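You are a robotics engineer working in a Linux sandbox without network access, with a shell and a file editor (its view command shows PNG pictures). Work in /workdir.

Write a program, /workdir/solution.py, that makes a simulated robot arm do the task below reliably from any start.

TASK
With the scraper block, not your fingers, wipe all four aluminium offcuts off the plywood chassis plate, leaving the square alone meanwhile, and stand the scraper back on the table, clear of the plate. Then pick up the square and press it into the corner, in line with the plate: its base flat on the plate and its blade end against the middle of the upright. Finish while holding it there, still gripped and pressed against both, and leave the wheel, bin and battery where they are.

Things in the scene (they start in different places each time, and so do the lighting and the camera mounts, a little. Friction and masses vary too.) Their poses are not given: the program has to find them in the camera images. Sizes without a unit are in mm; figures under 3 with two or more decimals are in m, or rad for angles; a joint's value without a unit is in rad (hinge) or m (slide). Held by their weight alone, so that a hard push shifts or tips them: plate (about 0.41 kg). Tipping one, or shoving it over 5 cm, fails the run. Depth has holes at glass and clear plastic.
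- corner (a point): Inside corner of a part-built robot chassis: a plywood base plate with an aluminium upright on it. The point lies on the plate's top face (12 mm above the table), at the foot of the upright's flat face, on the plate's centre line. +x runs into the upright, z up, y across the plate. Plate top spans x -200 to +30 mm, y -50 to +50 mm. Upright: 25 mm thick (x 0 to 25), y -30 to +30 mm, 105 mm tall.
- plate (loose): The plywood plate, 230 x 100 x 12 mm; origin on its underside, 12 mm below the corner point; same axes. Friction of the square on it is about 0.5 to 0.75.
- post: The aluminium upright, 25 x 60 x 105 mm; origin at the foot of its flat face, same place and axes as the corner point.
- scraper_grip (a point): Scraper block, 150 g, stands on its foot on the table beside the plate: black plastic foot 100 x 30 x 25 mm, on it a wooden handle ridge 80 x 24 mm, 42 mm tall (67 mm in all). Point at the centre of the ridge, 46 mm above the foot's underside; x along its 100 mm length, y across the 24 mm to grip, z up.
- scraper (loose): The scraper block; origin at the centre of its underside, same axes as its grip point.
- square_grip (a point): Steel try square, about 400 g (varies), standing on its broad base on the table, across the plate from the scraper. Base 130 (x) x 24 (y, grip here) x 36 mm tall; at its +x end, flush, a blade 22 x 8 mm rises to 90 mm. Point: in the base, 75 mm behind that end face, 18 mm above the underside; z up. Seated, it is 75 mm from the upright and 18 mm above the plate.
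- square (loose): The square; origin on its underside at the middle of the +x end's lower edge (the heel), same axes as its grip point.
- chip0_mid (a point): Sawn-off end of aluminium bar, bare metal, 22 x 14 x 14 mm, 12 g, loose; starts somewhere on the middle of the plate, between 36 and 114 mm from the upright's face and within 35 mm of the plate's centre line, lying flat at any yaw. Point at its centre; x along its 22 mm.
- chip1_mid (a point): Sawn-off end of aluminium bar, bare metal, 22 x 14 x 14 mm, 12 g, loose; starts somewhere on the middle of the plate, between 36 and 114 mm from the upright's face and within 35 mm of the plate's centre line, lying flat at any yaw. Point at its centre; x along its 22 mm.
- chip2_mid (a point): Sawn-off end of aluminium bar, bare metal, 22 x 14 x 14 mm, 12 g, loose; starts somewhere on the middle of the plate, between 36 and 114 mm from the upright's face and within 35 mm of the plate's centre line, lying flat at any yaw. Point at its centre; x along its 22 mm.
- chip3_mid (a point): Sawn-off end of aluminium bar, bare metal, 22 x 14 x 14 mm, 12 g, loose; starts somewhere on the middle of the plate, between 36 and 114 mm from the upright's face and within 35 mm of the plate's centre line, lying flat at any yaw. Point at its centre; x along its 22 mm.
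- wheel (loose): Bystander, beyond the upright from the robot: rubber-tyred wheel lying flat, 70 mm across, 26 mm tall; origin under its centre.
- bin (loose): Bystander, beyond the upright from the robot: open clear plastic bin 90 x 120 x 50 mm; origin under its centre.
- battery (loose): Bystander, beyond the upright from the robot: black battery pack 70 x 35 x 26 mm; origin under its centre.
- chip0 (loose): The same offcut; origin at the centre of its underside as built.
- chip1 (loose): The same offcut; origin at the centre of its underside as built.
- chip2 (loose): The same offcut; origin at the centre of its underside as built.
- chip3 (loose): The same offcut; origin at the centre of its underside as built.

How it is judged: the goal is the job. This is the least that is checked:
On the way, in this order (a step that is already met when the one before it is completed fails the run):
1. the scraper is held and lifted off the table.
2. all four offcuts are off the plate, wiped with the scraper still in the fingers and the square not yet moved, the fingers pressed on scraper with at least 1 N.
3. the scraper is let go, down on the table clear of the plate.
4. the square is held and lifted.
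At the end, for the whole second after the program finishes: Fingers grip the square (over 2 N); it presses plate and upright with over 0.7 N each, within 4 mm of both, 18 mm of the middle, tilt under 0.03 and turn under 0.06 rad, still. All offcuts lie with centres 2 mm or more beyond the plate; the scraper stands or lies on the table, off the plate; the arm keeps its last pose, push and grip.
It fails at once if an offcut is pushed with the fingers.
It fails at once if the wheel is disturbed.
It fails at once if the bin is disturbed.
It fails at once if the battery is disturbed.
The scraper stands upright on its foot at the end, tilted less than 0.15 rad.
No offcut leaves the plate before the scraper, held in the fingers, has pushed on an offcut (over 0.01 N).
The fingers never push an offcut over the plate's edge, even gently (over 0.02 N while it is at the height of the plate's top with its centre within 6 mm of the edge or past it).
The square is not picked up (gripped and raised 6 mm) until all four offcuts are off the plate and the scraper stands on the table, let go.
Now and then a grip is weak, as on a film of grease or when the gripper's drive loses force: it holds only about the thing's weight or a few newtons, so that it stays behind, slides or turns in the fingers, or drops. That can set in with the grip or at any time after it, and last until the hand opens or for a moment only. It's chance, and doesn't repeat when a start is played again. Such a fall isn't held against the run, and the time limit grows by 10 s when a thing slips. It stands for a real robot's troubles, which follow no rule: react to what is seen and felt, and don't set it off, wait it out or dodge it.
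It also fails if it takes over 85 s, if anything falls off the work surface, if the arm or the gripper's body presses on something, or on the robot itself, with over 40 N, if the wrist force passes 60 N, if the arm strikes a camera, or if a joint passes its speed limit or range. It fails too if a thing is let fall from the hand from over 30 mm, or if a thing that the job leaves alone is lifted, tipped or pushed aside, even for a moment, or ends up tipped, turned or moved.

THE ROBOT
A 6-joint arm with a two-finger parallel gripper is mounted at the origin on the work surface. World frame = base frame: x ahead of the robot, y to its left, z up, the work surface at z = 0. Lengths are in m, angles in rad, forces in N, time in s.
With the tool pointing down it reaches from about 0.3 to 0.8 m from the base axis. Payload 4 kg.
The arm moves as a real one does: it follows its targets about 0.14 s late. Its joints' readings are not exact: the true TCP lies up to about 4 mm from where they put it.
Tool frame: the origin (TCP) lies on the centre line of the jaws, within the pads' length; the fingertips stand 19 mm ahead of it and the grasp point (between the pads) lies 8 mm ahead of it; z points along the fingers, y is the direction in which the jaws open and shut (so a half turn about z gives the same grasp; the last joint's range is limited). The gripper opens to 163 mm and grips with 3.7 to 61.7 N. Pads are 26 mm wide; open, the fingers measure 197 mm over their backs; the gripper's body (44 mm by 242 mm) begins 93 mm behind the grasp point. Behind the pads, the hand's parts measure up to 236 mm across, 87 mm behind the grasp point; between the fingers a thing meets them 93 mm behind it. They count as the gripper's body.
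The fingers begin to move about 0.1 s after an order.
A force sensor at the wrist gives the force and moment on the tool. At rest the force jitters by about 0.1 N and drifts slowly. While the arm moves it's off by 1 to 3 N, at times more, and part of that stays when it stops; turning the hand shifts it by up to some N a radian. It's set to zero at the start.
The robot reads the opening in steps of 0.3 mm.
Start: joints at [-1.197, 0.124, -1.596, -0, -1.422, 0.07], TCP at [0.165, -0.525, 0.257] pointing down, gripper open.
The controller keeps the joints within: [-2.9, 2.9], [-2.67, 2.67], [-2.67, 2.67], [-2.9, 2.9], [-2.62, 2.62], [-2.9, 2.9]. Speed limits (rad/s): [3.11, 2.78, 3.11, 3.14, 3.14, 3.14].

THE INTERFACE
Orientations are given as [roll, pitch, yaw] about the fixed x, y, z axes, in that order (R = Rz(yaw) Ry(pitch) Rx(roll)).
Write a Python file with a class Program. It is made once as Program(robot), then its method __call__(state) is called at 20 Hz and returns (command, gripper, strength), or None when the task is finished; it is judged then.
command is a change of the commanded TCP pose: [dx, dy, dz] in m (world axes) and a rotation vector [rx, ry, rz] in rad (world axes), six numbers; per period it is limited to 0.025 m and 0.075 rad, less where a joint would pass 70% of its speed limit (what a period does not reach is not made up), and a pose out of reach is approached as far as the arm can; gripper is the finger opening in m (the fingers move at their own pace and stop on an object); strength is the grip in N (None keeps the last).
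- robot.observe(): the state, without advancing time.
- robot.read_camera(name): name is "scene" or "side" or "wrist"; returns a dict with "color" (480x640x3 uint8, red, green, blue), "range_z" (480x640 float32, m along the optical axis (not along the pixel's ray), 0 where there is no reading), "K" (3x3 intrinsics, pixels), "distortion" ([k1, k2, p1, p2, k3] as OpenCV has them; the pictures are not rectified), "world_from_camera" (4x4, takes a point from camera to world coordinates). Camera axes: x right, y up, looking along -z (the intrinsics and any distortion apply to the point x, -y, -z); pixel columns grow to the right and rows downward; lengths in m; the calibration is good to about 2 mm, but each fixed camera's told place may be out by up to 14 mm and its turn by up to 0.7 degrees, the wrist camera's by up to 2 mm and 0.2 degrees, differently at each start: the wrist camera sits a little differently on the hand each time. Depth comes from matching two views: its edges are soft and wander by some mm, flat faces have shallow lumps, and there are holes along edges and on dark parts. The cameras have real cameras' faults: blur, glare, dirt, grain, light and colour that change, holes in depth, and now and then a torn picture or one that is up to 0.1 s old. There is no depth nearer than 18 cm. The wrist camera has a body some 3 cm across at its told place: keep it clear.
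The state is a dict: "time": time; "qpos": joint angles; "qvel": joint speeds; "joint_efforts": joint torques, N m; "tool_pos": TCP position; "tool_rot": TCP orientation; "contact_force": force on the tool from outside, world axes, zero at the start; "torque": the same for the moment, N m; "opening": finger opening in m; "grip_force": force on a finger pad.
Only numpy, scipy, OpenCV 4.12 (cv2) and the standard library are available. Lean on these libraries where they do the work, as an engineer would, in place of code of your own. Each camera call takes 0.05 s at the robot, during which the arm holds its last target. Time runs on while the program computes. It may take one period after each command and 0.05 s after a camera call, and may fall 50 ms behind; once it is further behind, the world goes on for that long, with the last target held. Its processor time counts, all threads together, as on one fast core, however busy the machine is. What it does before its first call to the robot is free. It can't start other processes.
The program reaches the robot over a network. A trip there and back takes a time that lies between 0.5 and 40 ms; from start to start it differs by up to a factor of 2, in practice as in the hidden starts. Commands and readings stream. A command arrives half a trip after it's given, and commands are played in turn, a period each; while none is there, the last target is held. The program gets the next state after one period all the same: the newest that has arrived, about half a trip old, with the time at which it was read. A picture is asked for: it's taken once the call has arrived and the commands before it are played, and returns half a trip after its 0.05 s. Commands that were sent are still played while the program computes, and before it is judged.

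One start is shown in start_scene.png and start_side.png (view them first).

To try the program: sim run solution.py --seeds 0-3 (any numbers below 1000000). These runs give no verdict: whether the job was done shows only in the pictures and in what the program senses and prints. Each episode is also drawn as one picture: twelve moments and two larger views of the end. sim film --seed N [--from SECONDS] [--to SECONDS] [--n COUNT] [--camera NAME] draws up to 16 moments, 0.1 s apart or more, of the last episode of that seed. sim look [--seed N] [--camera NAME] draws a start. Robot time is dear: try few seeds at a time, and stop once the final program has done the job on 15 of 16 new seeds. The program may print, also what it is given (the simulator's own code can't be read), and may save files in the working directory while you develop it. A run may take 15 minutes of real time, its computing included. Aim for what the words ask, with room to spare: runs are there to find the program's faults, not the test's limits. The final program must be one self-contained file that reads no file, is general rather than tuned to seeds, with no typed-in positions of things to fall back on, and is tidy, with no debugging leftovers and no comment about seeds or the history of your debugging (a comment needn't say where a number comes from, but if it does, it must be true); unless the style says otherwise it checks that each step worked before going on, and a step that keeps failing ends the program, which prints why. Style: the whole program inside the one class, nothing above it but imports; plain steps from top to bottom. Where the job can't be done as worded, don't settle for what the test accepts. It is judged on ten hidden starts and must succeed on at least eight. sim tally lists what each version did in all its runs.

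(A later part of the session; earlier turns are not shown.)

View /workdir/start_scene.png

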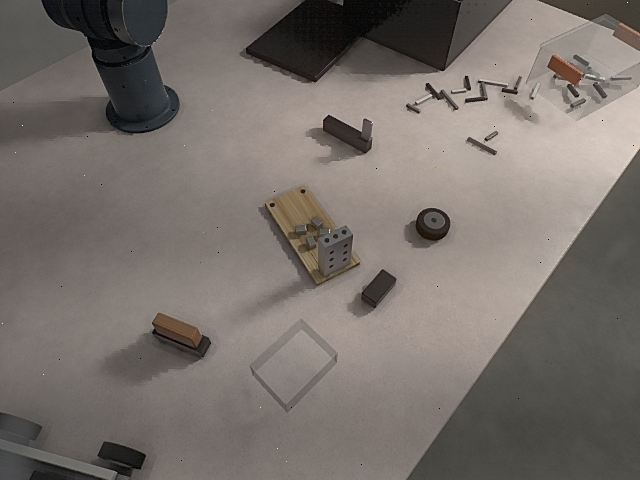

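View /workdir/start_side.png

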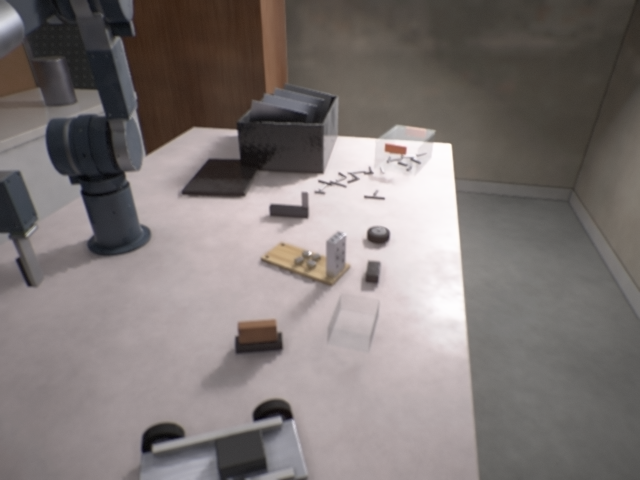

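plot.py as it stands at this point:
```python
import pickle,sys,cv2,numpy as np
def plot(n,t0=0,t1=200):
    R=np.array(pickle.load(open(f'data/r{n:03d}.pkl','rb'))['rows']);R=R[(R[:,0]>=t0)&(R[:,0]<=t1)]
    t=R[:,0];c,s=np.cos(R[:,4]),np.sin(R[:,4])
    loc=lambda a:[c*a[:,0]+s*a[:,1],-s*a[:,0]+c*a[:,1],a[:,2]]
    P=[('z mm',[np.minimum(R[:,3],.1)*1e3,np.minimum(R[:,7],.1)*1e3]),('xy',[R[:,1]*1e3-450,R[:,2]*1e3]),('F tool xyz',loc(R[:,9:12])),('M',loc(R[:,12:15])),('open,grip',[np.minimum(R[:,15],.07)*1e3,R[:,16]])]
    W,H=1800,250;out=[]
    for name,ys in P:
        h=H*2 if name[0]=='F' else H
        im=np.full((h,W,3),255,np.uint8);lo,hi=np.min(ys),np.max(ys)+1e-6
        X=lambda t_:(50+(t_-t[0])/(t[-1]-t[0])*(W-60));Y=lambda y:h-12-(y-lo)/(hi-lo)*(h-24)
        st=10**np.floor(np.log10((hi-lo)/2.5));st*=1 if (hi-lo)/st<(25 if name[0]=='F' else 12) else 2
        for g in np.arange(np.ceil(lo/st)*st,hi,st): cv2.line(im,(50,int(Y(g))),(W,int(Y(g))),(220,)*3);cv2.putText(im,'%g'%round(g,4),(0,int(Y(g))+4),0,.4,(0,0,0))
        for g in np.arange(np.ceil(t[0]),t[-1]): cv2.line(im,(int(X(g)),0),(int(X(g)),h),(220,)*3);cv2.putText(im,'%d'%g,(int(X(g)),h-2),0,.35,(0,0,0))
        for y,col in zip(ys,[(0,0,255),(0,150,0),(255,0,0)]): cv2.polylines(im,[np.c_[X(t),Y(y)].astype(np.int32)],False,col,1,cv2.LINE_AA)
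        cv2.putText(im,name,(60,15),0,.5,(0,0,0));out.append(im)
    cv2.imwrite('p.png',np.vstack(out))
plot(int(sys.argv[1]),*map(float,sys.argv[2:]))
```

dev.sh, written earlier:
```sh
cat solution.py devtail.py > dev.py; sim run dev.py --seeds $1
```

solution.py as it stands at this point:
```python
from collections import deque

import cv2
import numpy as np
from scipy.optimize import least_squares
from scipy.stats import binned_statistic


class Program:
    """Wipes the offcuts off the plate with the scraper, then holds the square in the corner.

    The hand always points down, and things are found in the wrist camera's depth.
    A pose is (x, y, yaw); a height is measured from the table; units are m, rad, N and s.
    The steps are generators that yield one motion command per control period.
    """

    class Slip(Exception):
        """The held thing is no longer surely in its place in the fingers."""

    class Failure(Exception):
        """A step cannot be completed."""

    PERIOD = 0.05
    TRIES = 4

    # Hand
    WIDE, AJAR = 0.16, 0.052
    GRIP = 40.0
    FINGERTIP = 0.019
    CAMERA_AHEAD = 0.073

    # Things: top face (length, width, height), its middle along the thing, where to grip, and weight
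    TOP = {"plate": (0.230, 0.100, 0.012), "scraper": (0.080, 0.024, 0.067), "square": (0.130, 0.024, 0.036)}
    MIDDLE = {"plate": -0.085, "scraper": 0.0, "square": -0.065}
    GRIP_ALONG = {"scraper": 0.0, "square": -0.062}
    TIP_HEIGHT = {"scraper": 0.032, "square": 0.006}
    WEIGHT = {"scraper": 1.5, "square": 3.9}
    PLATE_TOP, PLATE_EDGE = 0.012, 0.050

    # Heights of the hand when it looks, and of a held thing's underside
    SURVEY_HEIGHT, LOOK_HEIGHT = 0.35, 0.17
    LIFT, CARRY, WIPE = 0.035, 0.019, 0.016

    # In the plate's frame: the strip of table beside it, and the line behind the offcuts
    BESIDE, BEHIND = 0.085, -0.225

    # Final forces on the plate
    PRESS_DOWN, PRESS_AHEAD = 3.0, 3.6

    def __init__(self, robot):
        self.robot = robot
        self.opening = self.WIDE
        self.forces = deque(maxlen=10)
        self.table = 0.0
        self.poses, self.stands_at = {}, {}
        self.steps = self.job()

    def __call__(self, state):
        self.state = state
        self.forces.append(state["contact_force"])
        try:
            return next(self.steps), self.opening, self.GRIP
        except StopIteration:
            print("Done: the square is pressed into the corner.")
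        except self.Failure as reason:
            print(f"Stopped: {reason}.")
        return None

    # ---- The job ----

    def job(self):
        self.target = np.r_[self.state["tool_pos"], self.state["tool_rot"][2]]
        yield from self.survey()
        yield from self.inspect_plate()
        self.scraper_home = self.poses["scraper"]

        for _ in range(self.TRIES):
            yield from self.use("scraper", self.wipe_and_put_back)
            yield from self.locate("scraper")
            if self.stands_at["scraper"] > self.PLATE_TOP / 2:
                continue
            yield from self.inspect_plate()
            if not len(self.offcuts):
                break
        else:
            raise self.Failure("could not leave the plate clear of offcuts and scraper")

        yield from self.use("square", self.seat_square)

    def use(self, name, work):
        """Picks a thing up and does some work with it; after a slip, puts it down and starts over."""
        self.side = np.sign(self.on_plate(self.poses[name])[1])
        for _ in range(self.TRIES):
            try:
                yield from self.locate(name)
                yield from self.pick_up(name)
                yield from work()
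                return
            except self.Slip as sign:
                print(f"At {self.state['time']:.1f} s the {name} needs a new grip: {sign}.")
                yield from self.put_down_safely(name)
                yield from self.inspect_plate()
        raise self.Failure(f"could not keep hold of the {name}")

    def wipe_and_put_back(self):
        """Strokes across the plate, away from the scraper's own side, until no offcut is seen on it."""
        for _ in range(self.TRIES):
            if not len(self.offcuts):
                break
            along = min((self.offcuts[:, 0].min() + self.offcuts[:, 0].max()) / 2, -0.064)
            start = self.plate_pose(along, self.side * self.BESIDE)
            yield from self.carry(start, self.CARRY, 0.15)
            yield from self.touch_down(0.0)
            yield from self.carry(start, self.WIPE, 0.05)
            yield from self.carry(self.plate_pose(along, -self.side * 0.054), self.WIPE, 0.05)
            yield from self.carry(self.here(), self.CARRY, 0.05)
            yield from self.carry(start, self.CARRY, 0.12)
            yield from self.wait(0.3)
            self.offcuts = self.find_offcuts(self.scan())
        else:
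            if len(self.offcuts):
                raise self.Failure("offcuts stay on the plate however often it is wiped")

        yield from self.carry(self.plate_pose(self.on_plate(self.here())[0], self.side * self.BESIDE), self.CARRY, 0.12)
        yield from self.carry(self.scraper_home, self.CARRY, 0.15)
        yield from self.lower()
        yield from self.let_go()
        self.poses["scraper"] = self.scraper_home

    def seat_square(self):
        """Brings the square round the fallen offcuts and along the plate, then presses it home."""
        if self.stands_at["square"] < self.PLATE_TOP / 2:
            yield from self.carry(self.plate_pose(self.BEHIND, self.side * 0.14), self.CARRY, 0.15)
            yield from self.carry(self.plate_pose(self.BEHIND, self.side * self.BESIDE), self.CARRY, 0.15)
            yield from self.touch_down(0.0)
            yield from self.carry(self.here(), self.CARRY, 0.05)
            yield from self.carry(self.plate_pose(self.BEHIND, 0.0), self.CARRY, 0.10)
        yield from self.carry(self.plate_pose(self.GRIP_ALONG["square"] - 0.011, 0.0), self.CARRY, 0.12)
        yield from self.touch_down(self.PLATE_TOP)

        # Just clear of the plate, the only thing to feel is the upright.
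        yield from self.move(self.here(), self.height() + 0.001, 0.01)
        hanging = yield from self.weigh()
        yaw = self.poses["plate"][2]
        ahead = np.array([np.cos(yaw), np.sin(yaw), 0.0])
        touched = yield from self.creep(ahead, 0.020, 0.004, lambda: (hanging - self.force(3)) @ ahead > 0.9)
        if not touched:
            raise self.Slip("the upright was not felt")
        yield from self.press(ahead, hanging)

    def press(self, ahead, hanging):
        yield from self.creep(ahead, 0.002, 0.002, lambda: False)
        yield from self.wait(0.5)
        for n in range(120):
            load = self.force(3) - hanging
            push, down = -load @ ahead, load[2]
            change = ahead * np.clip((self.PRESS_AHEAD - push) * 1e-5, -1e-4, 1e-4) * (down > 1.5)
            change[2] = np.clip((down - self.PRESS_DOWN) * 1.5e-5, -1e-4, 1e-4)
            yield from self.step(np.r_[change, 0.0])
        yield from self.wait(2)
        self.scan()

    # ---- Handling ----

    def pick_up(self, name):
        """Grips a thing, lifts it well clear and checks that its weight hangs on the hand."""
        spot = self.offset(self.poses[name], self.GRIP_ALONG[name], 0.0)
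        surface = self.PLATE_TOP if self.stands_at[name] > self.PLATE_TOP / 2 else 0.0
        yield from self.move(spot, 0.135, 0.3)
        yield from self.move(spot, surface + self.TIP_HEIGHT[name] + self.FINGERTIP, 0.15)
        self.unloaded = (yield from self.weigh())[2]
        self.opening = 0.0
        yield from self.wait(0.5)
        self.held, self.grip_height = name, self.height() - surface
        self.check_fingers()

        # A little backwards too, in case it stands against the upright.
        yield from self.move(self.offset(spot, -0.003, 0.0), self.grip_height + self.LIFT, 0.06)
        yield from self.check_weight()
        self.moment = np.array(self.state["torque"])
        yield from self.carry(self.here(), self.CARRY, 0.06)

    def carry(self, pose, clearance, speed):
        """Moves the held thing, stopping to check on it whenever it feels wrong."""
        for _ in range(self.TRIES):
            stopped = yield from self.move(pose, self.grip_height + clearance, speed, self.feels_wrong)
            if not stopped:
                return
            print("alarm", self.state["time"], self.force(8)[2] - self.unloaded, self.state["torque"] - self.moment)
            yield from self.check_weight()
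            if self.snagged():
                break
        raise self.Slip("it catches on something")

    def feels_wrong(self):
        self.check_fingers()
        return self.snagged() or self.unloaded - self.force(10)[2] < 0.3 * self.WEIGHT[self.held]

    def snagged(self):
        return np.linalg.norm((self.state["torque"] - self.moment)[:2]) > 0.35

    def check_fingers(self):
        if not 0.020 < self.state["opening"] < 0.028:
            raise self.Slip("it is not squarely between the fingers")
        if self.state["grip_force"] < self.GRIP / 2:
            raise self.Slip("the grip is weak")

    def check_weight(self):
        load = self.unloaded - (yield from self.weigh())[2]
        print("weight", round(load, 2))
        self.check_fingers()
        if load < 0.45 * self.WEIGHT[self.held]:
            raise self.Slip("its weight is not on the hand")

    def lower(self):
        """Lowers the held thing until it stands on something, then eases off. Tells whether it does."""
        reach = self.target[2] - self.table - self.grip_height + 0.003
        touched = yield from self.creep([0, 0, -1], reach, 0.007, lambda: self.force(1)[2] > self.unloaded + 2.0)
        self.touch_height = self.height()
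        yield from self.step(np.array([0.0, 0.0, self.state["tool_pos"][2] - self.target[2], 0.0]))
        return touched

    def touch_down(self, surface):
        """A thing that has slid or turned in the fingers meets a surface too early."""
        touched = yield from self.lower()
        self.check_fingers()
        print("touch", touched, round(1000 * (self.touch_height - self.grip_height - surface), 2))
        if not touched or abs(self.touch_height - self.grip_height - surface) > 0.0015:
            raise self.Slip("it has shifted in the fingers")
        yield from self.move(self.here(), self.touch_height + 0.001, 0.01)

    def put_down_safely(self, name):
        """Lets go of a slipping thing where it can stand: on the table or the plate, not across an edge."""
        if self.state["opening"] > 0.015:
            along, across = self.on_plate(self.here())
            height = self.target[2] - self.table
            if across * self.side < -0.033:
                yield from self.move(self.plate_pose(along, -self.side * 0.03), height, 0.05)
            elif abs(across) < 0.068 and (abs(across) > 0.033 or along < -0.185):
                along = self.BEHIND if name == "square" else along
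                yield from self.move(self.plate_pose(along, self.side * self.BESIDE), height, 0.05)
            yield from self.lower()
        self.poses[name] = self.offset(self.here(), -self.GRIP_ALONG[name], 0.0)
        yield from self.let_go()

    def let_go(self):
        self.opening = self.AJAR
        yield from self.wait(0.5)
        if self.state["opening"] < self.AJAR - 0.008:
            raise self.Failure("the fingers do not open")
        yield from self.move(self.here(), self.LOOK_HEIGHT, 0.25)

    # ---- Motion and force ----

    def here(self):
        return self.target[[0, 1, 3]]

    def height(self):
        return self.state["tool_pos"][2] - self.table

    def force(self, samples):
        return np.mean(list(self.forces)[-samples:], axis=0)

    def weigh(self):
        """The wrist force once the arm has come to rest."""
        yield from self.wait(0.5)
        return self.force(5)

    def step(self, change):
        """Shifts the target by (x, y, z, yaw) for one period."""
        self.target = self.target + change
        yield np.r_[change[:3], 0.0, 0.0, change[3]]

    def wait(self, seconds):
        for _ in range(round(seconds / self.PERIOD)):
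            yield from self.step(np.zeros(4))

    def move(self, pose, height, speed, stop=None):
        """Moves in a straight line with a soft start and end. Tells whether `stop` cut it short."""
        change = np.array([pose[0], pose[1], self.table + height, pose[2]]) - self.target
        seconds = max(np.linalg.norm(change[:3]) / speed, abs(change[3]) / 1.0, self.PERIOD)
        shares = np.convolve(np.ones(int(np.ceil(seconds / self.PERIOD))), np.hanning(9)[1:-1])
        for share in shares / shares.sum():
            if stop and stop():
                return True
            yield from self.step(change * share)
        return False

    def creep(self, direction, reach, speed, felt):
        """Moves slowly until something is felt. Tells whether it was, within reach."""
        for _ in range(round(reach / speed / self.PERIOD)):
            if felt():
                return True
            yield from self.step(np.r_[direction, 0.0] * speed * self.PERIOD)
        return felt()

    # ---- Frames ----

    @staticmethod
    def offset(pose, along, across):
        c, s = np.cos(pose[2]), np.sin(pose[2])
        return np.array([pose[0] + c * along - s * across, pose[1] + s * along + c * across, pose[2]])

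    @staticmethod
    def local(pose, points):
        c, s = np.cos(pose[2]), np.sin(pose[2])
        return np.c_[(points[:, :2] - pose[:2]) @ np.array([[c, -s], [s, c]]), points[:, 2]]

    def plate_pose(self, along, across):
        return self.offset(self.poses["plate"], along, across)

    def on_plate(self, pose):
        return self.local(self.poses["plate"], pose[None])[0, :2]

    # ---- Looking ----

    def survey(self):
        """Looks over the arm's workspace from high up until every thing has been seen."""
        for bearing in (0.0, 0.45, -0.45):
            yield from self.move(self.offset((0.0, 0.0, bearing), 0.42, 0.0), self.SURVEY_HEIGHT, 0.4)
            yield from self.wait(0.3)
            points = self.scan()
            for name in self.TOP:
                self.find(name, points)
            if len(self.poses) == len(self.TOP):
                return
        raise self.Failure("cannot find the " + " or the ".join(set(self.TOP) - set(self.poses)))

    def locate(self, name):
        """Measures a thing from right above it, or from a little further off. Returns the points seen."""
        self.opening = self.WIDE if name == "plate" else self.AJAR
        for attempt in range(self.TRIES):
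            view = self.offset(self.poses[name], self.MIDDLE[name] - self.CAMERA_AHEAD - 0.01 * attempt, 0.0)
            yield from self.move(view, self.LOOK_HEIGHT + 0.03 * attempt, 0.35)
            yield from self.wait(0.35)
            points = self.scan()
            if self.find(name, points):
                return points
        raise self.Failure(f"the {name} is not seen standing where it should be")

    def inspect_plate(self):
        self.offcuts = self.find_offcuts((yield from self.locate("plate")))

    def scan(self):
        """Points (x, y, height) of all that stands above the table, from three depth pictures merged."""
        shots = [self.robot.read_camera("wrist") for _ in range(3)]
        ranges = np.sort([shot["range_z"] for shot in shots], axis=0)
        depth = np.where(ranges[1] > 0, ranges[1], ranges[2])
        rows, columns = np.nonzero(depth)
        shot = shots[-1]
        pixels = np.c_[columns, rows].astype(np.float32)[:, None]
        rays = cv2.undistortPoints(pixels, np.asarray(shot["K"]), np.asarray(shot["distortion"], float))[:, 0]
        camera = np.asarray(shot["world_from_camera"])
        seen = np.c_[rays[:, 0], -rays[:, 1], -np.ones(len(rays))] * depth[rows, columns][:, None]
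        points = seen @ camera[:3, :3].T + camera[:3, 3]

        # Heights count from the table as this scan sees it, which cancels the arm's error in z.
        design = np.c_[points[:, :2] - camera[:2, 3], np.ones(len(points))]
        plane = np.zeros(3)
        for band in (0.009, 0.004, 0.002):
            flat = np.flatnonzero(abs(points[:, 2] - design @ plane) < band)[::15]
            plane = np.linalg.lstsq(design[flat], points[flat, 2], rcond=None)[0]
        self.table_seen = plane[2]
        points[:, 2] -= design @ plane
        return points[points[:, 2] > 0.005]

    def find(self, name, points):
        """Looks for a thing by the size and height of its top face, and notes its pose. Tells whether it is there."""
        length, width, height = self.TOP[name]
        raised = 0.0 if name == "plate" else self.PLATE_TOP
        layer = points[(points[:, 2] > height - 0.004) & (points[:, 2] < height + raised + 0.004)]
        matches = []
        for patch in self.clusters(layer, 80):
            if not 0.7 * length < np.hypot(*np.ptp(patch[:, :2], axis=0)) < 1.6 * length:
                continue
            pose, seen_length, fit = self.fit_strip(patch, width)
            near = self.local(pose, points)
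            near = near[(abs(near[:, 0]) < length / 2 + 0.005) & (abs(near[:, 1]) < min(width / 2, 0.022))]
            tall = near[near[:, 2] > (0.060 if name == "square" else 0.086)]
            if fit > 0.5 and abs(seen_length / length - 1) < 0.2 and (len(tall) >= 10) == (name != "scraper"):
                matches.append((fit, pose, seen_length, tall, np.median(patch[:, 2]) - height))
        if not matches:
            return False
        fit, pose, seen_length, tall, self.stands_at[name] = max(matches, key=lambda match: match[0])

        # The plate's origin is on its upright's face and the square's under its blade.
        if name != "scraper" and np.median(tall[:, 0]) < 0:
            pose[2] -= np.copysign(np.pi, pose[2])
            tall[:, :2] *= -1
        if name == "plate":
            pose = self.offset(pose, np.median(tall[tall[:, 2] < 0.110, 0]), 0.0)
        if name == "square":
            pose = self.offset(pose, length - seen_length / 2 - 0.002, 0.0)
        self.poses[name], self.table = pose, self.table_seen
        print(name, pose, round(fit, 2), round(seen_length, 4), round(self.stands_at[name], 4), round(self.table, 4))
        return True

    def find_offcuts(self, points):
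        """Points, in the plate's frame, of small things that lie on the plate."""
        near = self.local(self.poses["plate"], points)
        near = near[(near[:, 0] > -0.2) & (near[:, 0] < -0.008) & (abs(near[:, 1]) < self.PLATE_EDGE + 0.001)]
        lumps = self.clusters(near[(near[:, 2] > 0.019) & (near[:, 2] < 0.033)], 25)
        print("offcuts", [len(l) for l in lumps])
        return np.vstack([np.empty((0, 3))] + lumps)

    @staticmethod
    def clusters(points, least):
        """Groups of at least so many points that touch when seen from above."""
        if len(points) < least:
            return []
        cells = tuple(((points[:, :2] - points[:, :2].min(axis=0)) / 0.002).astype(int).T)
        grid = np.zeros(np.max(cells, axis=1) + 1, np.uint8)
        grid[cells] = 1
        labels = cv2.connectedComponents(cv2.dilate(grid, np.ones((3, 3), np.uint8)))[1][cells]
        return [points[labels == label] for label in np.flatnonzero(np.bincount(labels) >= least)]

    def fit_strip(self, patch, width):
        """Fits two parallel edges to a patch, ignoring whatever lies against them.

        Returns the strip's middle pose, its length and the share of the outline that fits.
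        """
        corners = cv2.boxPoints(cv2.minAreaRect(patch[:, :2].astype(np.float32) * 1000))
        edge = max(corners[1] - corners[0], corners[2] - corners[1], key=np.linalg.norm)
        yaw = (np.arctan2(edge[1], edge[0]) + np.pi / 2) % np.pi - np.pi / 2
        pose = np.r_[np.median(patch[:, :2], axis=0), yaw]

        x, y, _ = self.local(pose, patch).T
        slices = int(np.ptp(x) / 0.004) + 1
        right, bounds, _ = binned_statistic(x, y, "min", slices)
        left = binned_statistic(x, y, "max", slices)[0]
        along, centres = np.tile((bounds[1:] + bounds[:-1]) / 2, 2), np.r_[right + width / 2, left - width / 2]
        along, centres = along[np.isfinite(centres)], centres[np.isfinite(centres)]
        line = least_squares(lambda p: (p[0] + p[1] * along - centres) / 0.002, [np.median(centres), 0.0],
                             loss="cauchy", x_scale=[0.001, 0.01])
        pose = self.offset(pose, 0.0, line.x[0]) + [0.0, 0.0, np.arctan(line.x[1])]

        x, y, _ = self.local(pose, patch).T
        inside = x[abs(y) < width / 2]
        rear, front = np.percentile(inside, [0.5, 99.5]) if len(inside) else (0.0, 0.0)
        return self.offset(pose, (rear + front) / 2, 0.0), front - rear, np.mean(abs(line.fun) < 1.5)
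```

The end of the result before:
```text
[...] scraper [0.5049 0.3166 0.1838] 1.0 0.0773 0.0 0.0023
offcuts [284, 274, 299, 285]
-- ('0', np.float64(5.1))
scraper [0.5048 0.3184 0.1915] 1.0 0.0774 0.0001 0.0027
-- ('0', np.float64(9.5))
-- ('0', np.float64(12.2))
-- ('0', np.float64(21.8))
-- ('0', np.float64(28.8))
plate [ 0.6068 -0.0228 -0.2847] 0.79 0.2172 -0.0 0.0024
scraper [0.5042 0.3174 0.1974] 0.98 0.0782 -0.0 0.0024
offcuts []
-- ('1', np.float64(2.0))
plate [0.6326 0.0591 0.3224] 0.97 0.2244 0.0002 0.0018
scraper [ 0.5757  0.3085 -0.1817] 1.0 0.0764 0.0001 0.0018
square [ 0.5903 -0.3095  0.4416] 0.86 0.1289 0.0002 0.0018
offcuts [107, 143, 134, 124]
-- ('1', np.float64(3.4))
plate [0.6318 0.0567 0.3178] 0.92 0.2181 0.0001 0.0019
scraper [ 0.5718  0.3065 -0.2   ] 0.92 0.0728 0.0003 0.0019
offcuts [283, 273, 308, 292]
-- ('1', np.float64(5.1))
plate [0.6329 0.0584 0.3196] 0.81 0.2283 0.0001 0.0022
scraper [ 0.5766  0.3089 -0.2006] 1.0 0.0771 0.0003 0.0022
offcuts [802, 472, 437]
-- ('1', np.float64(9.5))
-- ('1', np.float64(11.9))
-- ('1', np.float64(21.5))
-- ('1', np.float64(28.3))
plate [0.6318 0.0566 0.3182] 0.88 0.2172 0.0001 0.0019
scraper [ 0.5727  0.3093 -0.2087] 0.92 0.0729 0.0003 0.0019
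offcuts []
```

```bash
cd /workdir; bash dev.sh 1-3
```

```text
seed 1: ran (56.15 s, 0.05 s of it while the program computed)
  peaks (forces smoothed over 0.04 s; joint_speed as a share of its limit): {'wrist_N': 14.79, 'joint_speed': 0.38}
  printed:
    plate [0.6326 0.0591 0.3224] 0.97 0.2244 0.0002 0.0018
    scraper [ 0.5757  0.3085 -0.1817] 1.0 0.0764 0.0001 0.0018
    square [ 0.5903 -0.3095  0.4416] 0.86 0.1289 0.0002 0.0018
    plate [0.6318 0.0567 0.3177] 0.92 0.2176 0.0001 0.0019
    offcuts [283, 272, 302, 292]
    scraper [ 0.5765  0.3089 -0.1972] 1.0 0.0771 0.0003 0.0022
    weight 1.68
    touch True 0.03
    alarm 14.8667 12.631700375904684 [-0.0141  0.4774  0.0029]
    weight -12.66
    At 15.4 s the scraper needs a new grip: its weight is not on the hand.
    plate [0.6318 0.0568 0.3187] 0.98 0.218 0.0001 0.0018
    offcuts [300, 282, 318, 296]
    scraper [0.5326 0.1162 0.3219] 1.0 0.0769 0.0004 0.0023
    weight 1.6
    touch True -0.04
    alarm 27.175 13.821902911353433 [-0.2457  0.6357  0.0033]
    weight -13.82
    At 27.7 s the scraper needs a new grip: its weight is not on the hand.
    plate [0.6317 0.0569 0.32  ] 0.95 0.2184 0.0002 0.0018
    offcuts [290, 289, 305, 295]
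    scraper [0.5315 0.1158 0.3298] 1.0 0.0772 0.0004 0.0022
    weight 1.7
    touch True 0.0
    alarm 39.4833 14.479951421686971 [-0.1623  0.7028  0.002 ]
    weight -14.49
    At 40.0 s the scraper needs a new grip: its weight is not on the hand.
    plate [0.6317 0.0568 0.3199] 0.94 0.2182 0.0002 0.0018
    offcuts [297, 297, 314, 298]
    scraper [0.5317 0.1159 0.3277] 1.0 0.0777 0.0003 0.0023
    weight 1.67
    touch True -0.02
    alarm 51.7917 13.933954568386435 [-0.1955  0.655   0.0099]
    weight -13.88
    At 52.3 s the scraper needs a new grip: its weight is not on the hand.
    plate [0.6317 0.0568 0.3184] 0.96 0.2179 0.0001 0.0019
    offcuts [284, 288, 292, 293]
    Stopped: could not keep hold of the scraper.
    t=54.6 data/r004.pkl
seed 2: ran (53.25 s, 0.06 s of it while the program computed)
  peaks (forces smoothed over 0.04 s; joint_speed as a share of its limit): {'wrist_N': 13.49, 'joint_speed': 0.33}
  printed:
    plate [ 0.607  -0.0223 -0.2792] 0.92 0.2193 -0.0 0.0027
    scraper [0.5053 0.3165 0.1687] 0.98 0.0747 -0.0 0.0027
    square [ 0.5552 -0.2971  0.2496] 0.92 0.1253 0.0002 0.0027
    plate [ 0.6067 -0.0223 -0.2827] 0.97 0.2179 0.0 0.0023
    offcuts [281, 270, 299, 293]
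    scraper [0.5048 0.3183 0.1856] 1.0 0.0774 0.0001 0.0027
    weight 1.65
    At 10.8 s the scraper needs a new grip: the grip is weak.
    plate [ 0.6066 -0.0225 -0.284 ] 0.96 0.2184 0.0 0.0022
    offcuts [289, 279, 317, 313]
    scraper [ 0.5312  0.1962 -0.0488] 1.0 0.0769 0.0001 0.0026
    weight 1.41
    touch True -0.01
    alarm 26.3167 13.071271086374804 [-0.1673  0.6518  0.0116]
    weight -13.1
    At 26.8 s the scraper needs a new grip: its weight is not on the hand.
    plate [ 0.6067 -0.0223 -0.2823] 0.96 0.2177 0.0 0.0022
    offcuts [293, 280, 311, 311]
    scraper [ 0.559   0.0808 -0.2869] 1.0 0.0779 0.0001 0.0027
    weight 1.51
    touch True 7.37
    At 37.1 s the scraper needs a new grip: it has shifted in the fingers.
    plate [ 0.6067 -0.0223 -0.2846] 0.97 0.2176 0.0 0.0023
    offcuts [282, 281, 305, 309]
    scraper [ 0.5592  0.081  -0.2789] 1.0 0.0763 0.0001 0.0027
    weight 1.98
    touch True -0.02
    alarm 48.8833 12.475395516501234 [-0.1509  0.629   0.0079]
    weight -12.52
    At 49.4 s the scraper needs a new grip: its weight is not on the hand.
    plate [ 0.6067 -0.0222 -0.2826] 0.96 0.2181 -0.0 0.0022
    offcuts [291, 283, 313, 303]
    Stopped: could not keep hold of the scraper.
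    t=51.7 data/r003.pkl
seed 3: ran (49.93 s, 0.12 s of it while the program computed)
  peaks (forces smoothed over 0.04 s; joint_speed as a share of its limit): {'wrist_N': 14.36, 'joint_speed': 0.33}
  printed:
    plate [ 0.5916 -0.0286  0.0616] 0.8 0.2197 -0.0003 0.0045
    scraper [ 0.524  -0.2683  0.2534] 0.95 0.0766 -0.0005 0.0045
    square [ 0.5712  0.2984 -0.1536] 0.87 0.1261 -0.0003 0.0045
    plate [ 0.5905 -0.0297  0.0635] 0.95 0.2183 -0.0002 0.0041
    offcuts [266, 272, 305, 308]
    scraper [ 0.5228 -0.2717  0.2409] 1.0 0.0775 -0.0001 0.0043
    weight 1.73
    touch True 0.04
    alarm 14.4167 13.997239054798413 [-0.0632  0.6405  0.0196]
    weight -13.91
    At 14.9 s the scraper needs a new grip: its weight is not on the hand.
    plate [ 0.5903 -0.0295  0.0647] 0.94 0.2175 -0.0002 0.0039
    offcuts [276, 255, 311, 313]
    scraper [ 0.5223 -0.1185  0.0677] 1.0 0.0765 -0.0002 0.0044
    weight 1.59
    touch True -0.03
    alarm 26.725 13.523126915136242 [-0.0547  0.6682  0.0104]
    weight -13.61
    At 27.2 s the scraper needs a new grip: its weight is not on the hand.
    plate [ 0.5903 -0.0291  0.065 ] 0.94 0.2178 -0.0002 0.0039
    offcuts [273, 275, 317, 308]
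    scraper [ 0.5219 -0.1187  0.062 ] 1.0 0.0769 -0.0001 0.0044
    At 33.3 s the scraper needs a new grip: the grip is weak.
    plate [ 0.5904 -0.0297  0.0629] 0.96 0.2182 -0.0002 0.0039
    offcuts [278, 259, 314, 301]
    scraper [ 0.522  -0.1184  0.0594] 1.0 0.0769 -0.0002 0.0044
    weight 1.65
    touch True -0.01
    alarm 45.5 13.710682941248665 [-0.0216  0.6857  0.0212]
    weight -13.69
    At 46.0 s the scraper needs a new grip: its weight is not on the hand.
    plate [ 0.5904 -0.0294  0.0635] 0.96 0.2175 -0.0002 0.0039
    offcuts [288, 261, 297, 311]
    Stopped: could not keep hold of the scraper.
    t=48.4 data/r002.pkl
seed 1 drawn, picture: /workdir/pics/film_9_1.png
seed 2 drawn, picture: /workdir/pics/film_9_2.png
seed 3 drawn, picture: /workdir/pics/film_9_3.png
3 run
```

```bash
cd /workdir; python3 plot.py 3 6 40
```

View /workdir/p.png

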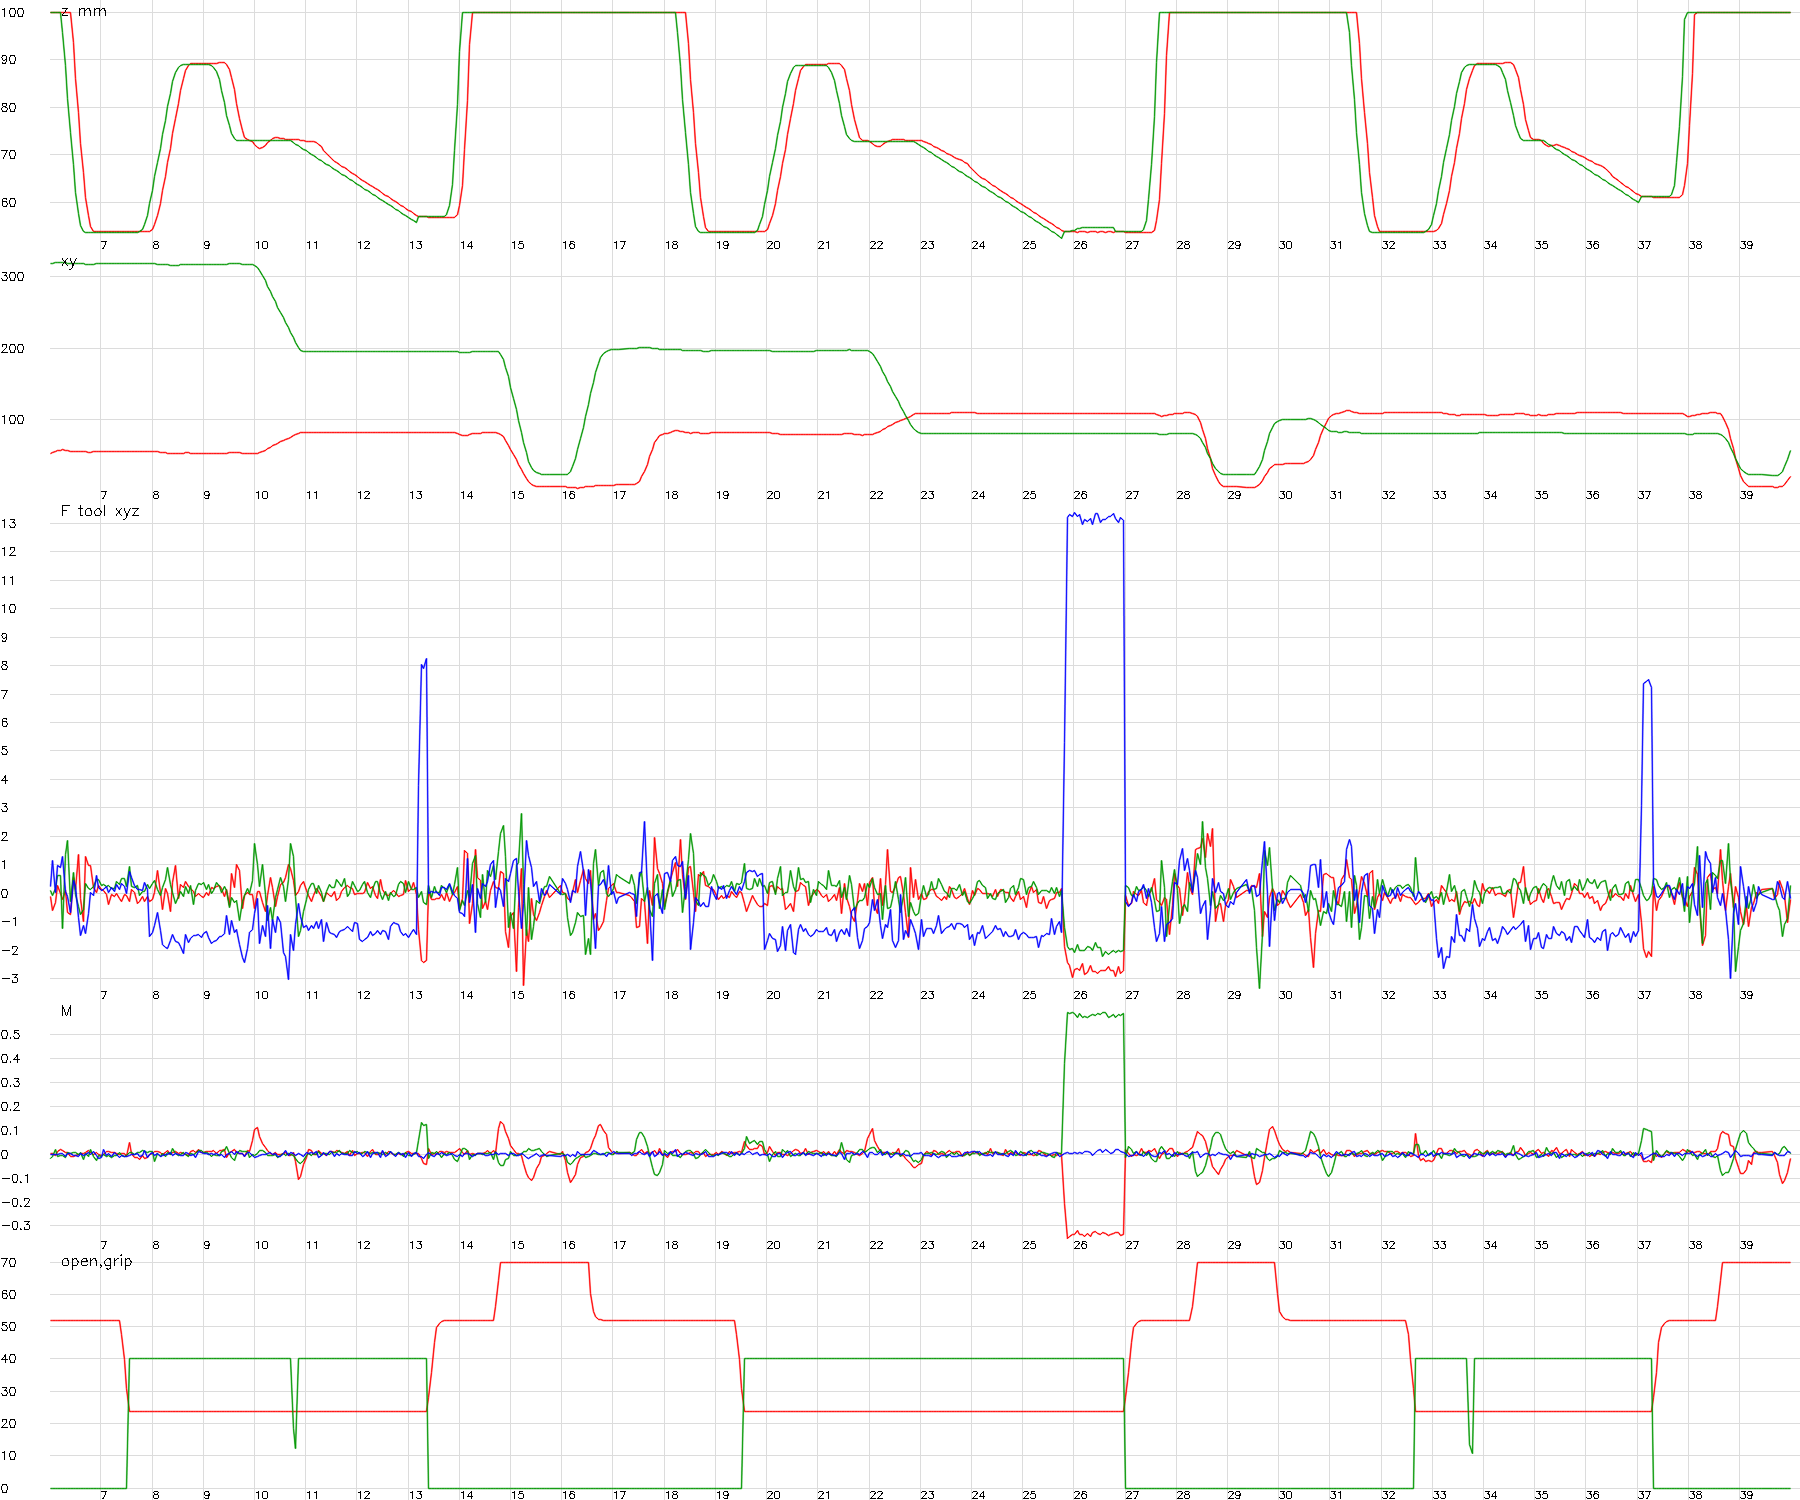

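```bash
cd /workdir; python3 - <<'E'
s=open('solution.py').read()
s=s.replace('''        yield from self.move(self.here(), self.touch_height + 0.001, 0.01)
''','''        yield from self.move(self.here(), self.touch_height + 0.005, 0.03)
        yield from self.check_weight()
''')
s=s.replace('''        self.poses, self.stands_at = {}, {}
''','''        self.poses, self.stands_at = {}, {}
        self.held = None
''')
s=s.replace('''        self.target = self.target + change
''','''        if self.held:
            self.check_fingers()
        self.target = self.target + change
''')
s=s.replace('''        if self.state["opening"] > 0.015:
''','''        self.held = None
        if self.state["opening"] > 0.015:
''')
s=s.replace('''        self.opening = self.AJAR
        yield from self.wait(0.5)''','''        self.held, self.opening = None, self.AJAR
        yield from self.wait(0.5)''')
s=s.replace('''        self.check_fingers()
        return self.snagged''','''        return self.snagged''').replace('''surface
        self.check_fingers()
''','''surface
''').replace('''        self.check_fingers()
        if load''','''        if load''').replace('''lower()
        self.check_fingers()
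''','''lower()
''')
open('solution.py','w').write(s)
E
cat > exp.py <<'E'
Dev=Program
class Program(Dev):
    def job(self):
        self.target = np.r_[self.state["tool_pos"], self.state["tool_rot"][2]]
        yield from self.survey()
        yield from self.inspect_plate()
        self.scraper_home = self.poses["scraper"]
        yield from self.use("scraper", self.wipe_and_put_back)
        yield from self.inspect_plate()
        yield from self.use("square", self.seat_square)
    def seat_square(self):
        yield from self.carry(self.plate_pose(self.BEHIND, self.side * 0.14), self.CARRY, 0.15)
        yield from self.carry(self.plate_pose(self.BEHIND, 0.0), self.CARRY, 0.10)
        yield from self.carry(self.plate_pose(self.GRIP_ALONG["square"] - 0.008, 0.0), self.CARRY, 0.12)
        yield from self.touch_down(self.PLATE_TOP)
        yield from self.move(self.here(), self.touch_height + 0.0015, 0.01)
        h = yield from self.weigh()
        yaw = self.poses["plate"][2]
        ahead = np.array([np.cos(yaw), np.sin(yaw), 0.0])
        print('exp',self.state['time'])
        yield from self.creep(ahead, 0.020, 0.003, lambda: (h - self.force(3)) @ ahead > 0.9)
        yield from self.creep(ahead, 0.002, 0.002, lambda: False)
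        yield from self.wait(1.5)
        yield from self.creep([0,0,-1], 0.005, 0.001, lambda: self.force(1)[2]-h[2]>2)
        yield from self.wait(1.5)
        yield from self.creep(ahead, 0.003, 0.0005, lambda: False)
        yield from self.wait(2)
        yield from self.creep([0,0,-1], 0.002, 0.0005, lambda: self.force(1)[2]-h[2]>14)
        yield from self.wait(1.5)
        yield from self.creep([0,0,1], 0.005, 0.001, lambda: self.force(3)[2]-h[2]<0.5)
        yield from self.wait(1)
E
cat solution.py devtail.py exp.py > dev.py; sim run dev.py --seeds 1-2
```

```text
seed 1: ran (83.09 s)
  peaks (forces smoothed over 0.04 s; joint_speed as a share of its limit): {'wrist_N': 31.27, 'joint_speed': 0.38}
  printed:
    plate [0.6326 0.0591 0.3224] 0.97 0.2244 0.0002 0.0018
    scraper [ 0.5757  0.3085 -0.1817] 1.0 0.0764 0.0001 0.0018
    square [ 0.5903 -0.3095  0.4416] 0.86 0.1289 0.0002 0.0018
    plate [0.6318 0.0567 0.3177] 0.92 0.2176 0.0001 0.0019
    offcuts [283, 272, 302, 292]
    scraper [ 0.5765  0.3089 -0.1972] 1.0 0.0771 0.0003 0.0022
    At 8.9 s the scraper needs a new grip: the grip is weak.
    plate [0.6318 0.0565 0.3178] 0.94 0.2185 0.0001 0.0019
    offcuts [299, 274, 314, 303]
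    scraper [ 0.5745  0.3126 -0.1866] 1.0 0.0772 0.0003 0.0024
    weight 1.64
    touch True 0.01
    weight 1.58
    offcuts []
    plate [0.6319 0.0564 0.3171] 0.88 0.2173 0.0002 0.0019
    offcuts []
    square [ 0.5882 -0.3135  0.4341] 0.95 0.1231 0.0003 0.0023
    weight 4.6
    touch True 0.03
    weight 4.76
    exp 57.5917
    Done: the square is pressed into the corner.
    t=81.8 data/r006.pkl
seed 2: ran (70.68 s)
  peaks (forces smoothed over 0.04 s; joint_speed as a share of its limit): {'wrist_N': 32.56, 'joint_speed': 0.39}
  printed:
    plate [ 0.607  -0.0223 -0.2792] 0.92 0.2193 -0.0 0.0027
    scraper [0.5053 0.3165 0.1687] 0.98 0.0747 -0.0 0.0027
    square [ 0.5552 -0.2971  0.2496] 0.92 0.1253 0.0002 0.0027
    plate [ 0.6067 -0.0223 -0.2827] 0.97 0.2179 0.0 0.0023
    offcuts [281, 270, 299, 293]
    scraper [0.5048 0.3183 0.1856] 1.0 0.0774 0.0001 0.0027
    weight 1.65
    touch True 0.01
    weight 1.48
    offcuts []
    plate [ 0.6067 -0.0228 -0.2845] 0.8 0.2173 -0.0 0.0023
    offcuts []
    square [ 0.5521 -0.301   0.2511] 0.9 0.1267 0.0003 0.0028
    weight 4.47
    touch True 0.06
    weight 4.41
    exp 45.225
    Done: the square is pressed into the corner.
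    t=69.4 data/r005.pkl
seed 1 drawn, picture: /workdir/pics/film_11_1.png
seed 2 drawn, picture: /workdir/pics/film_11_2.png
2 run
```

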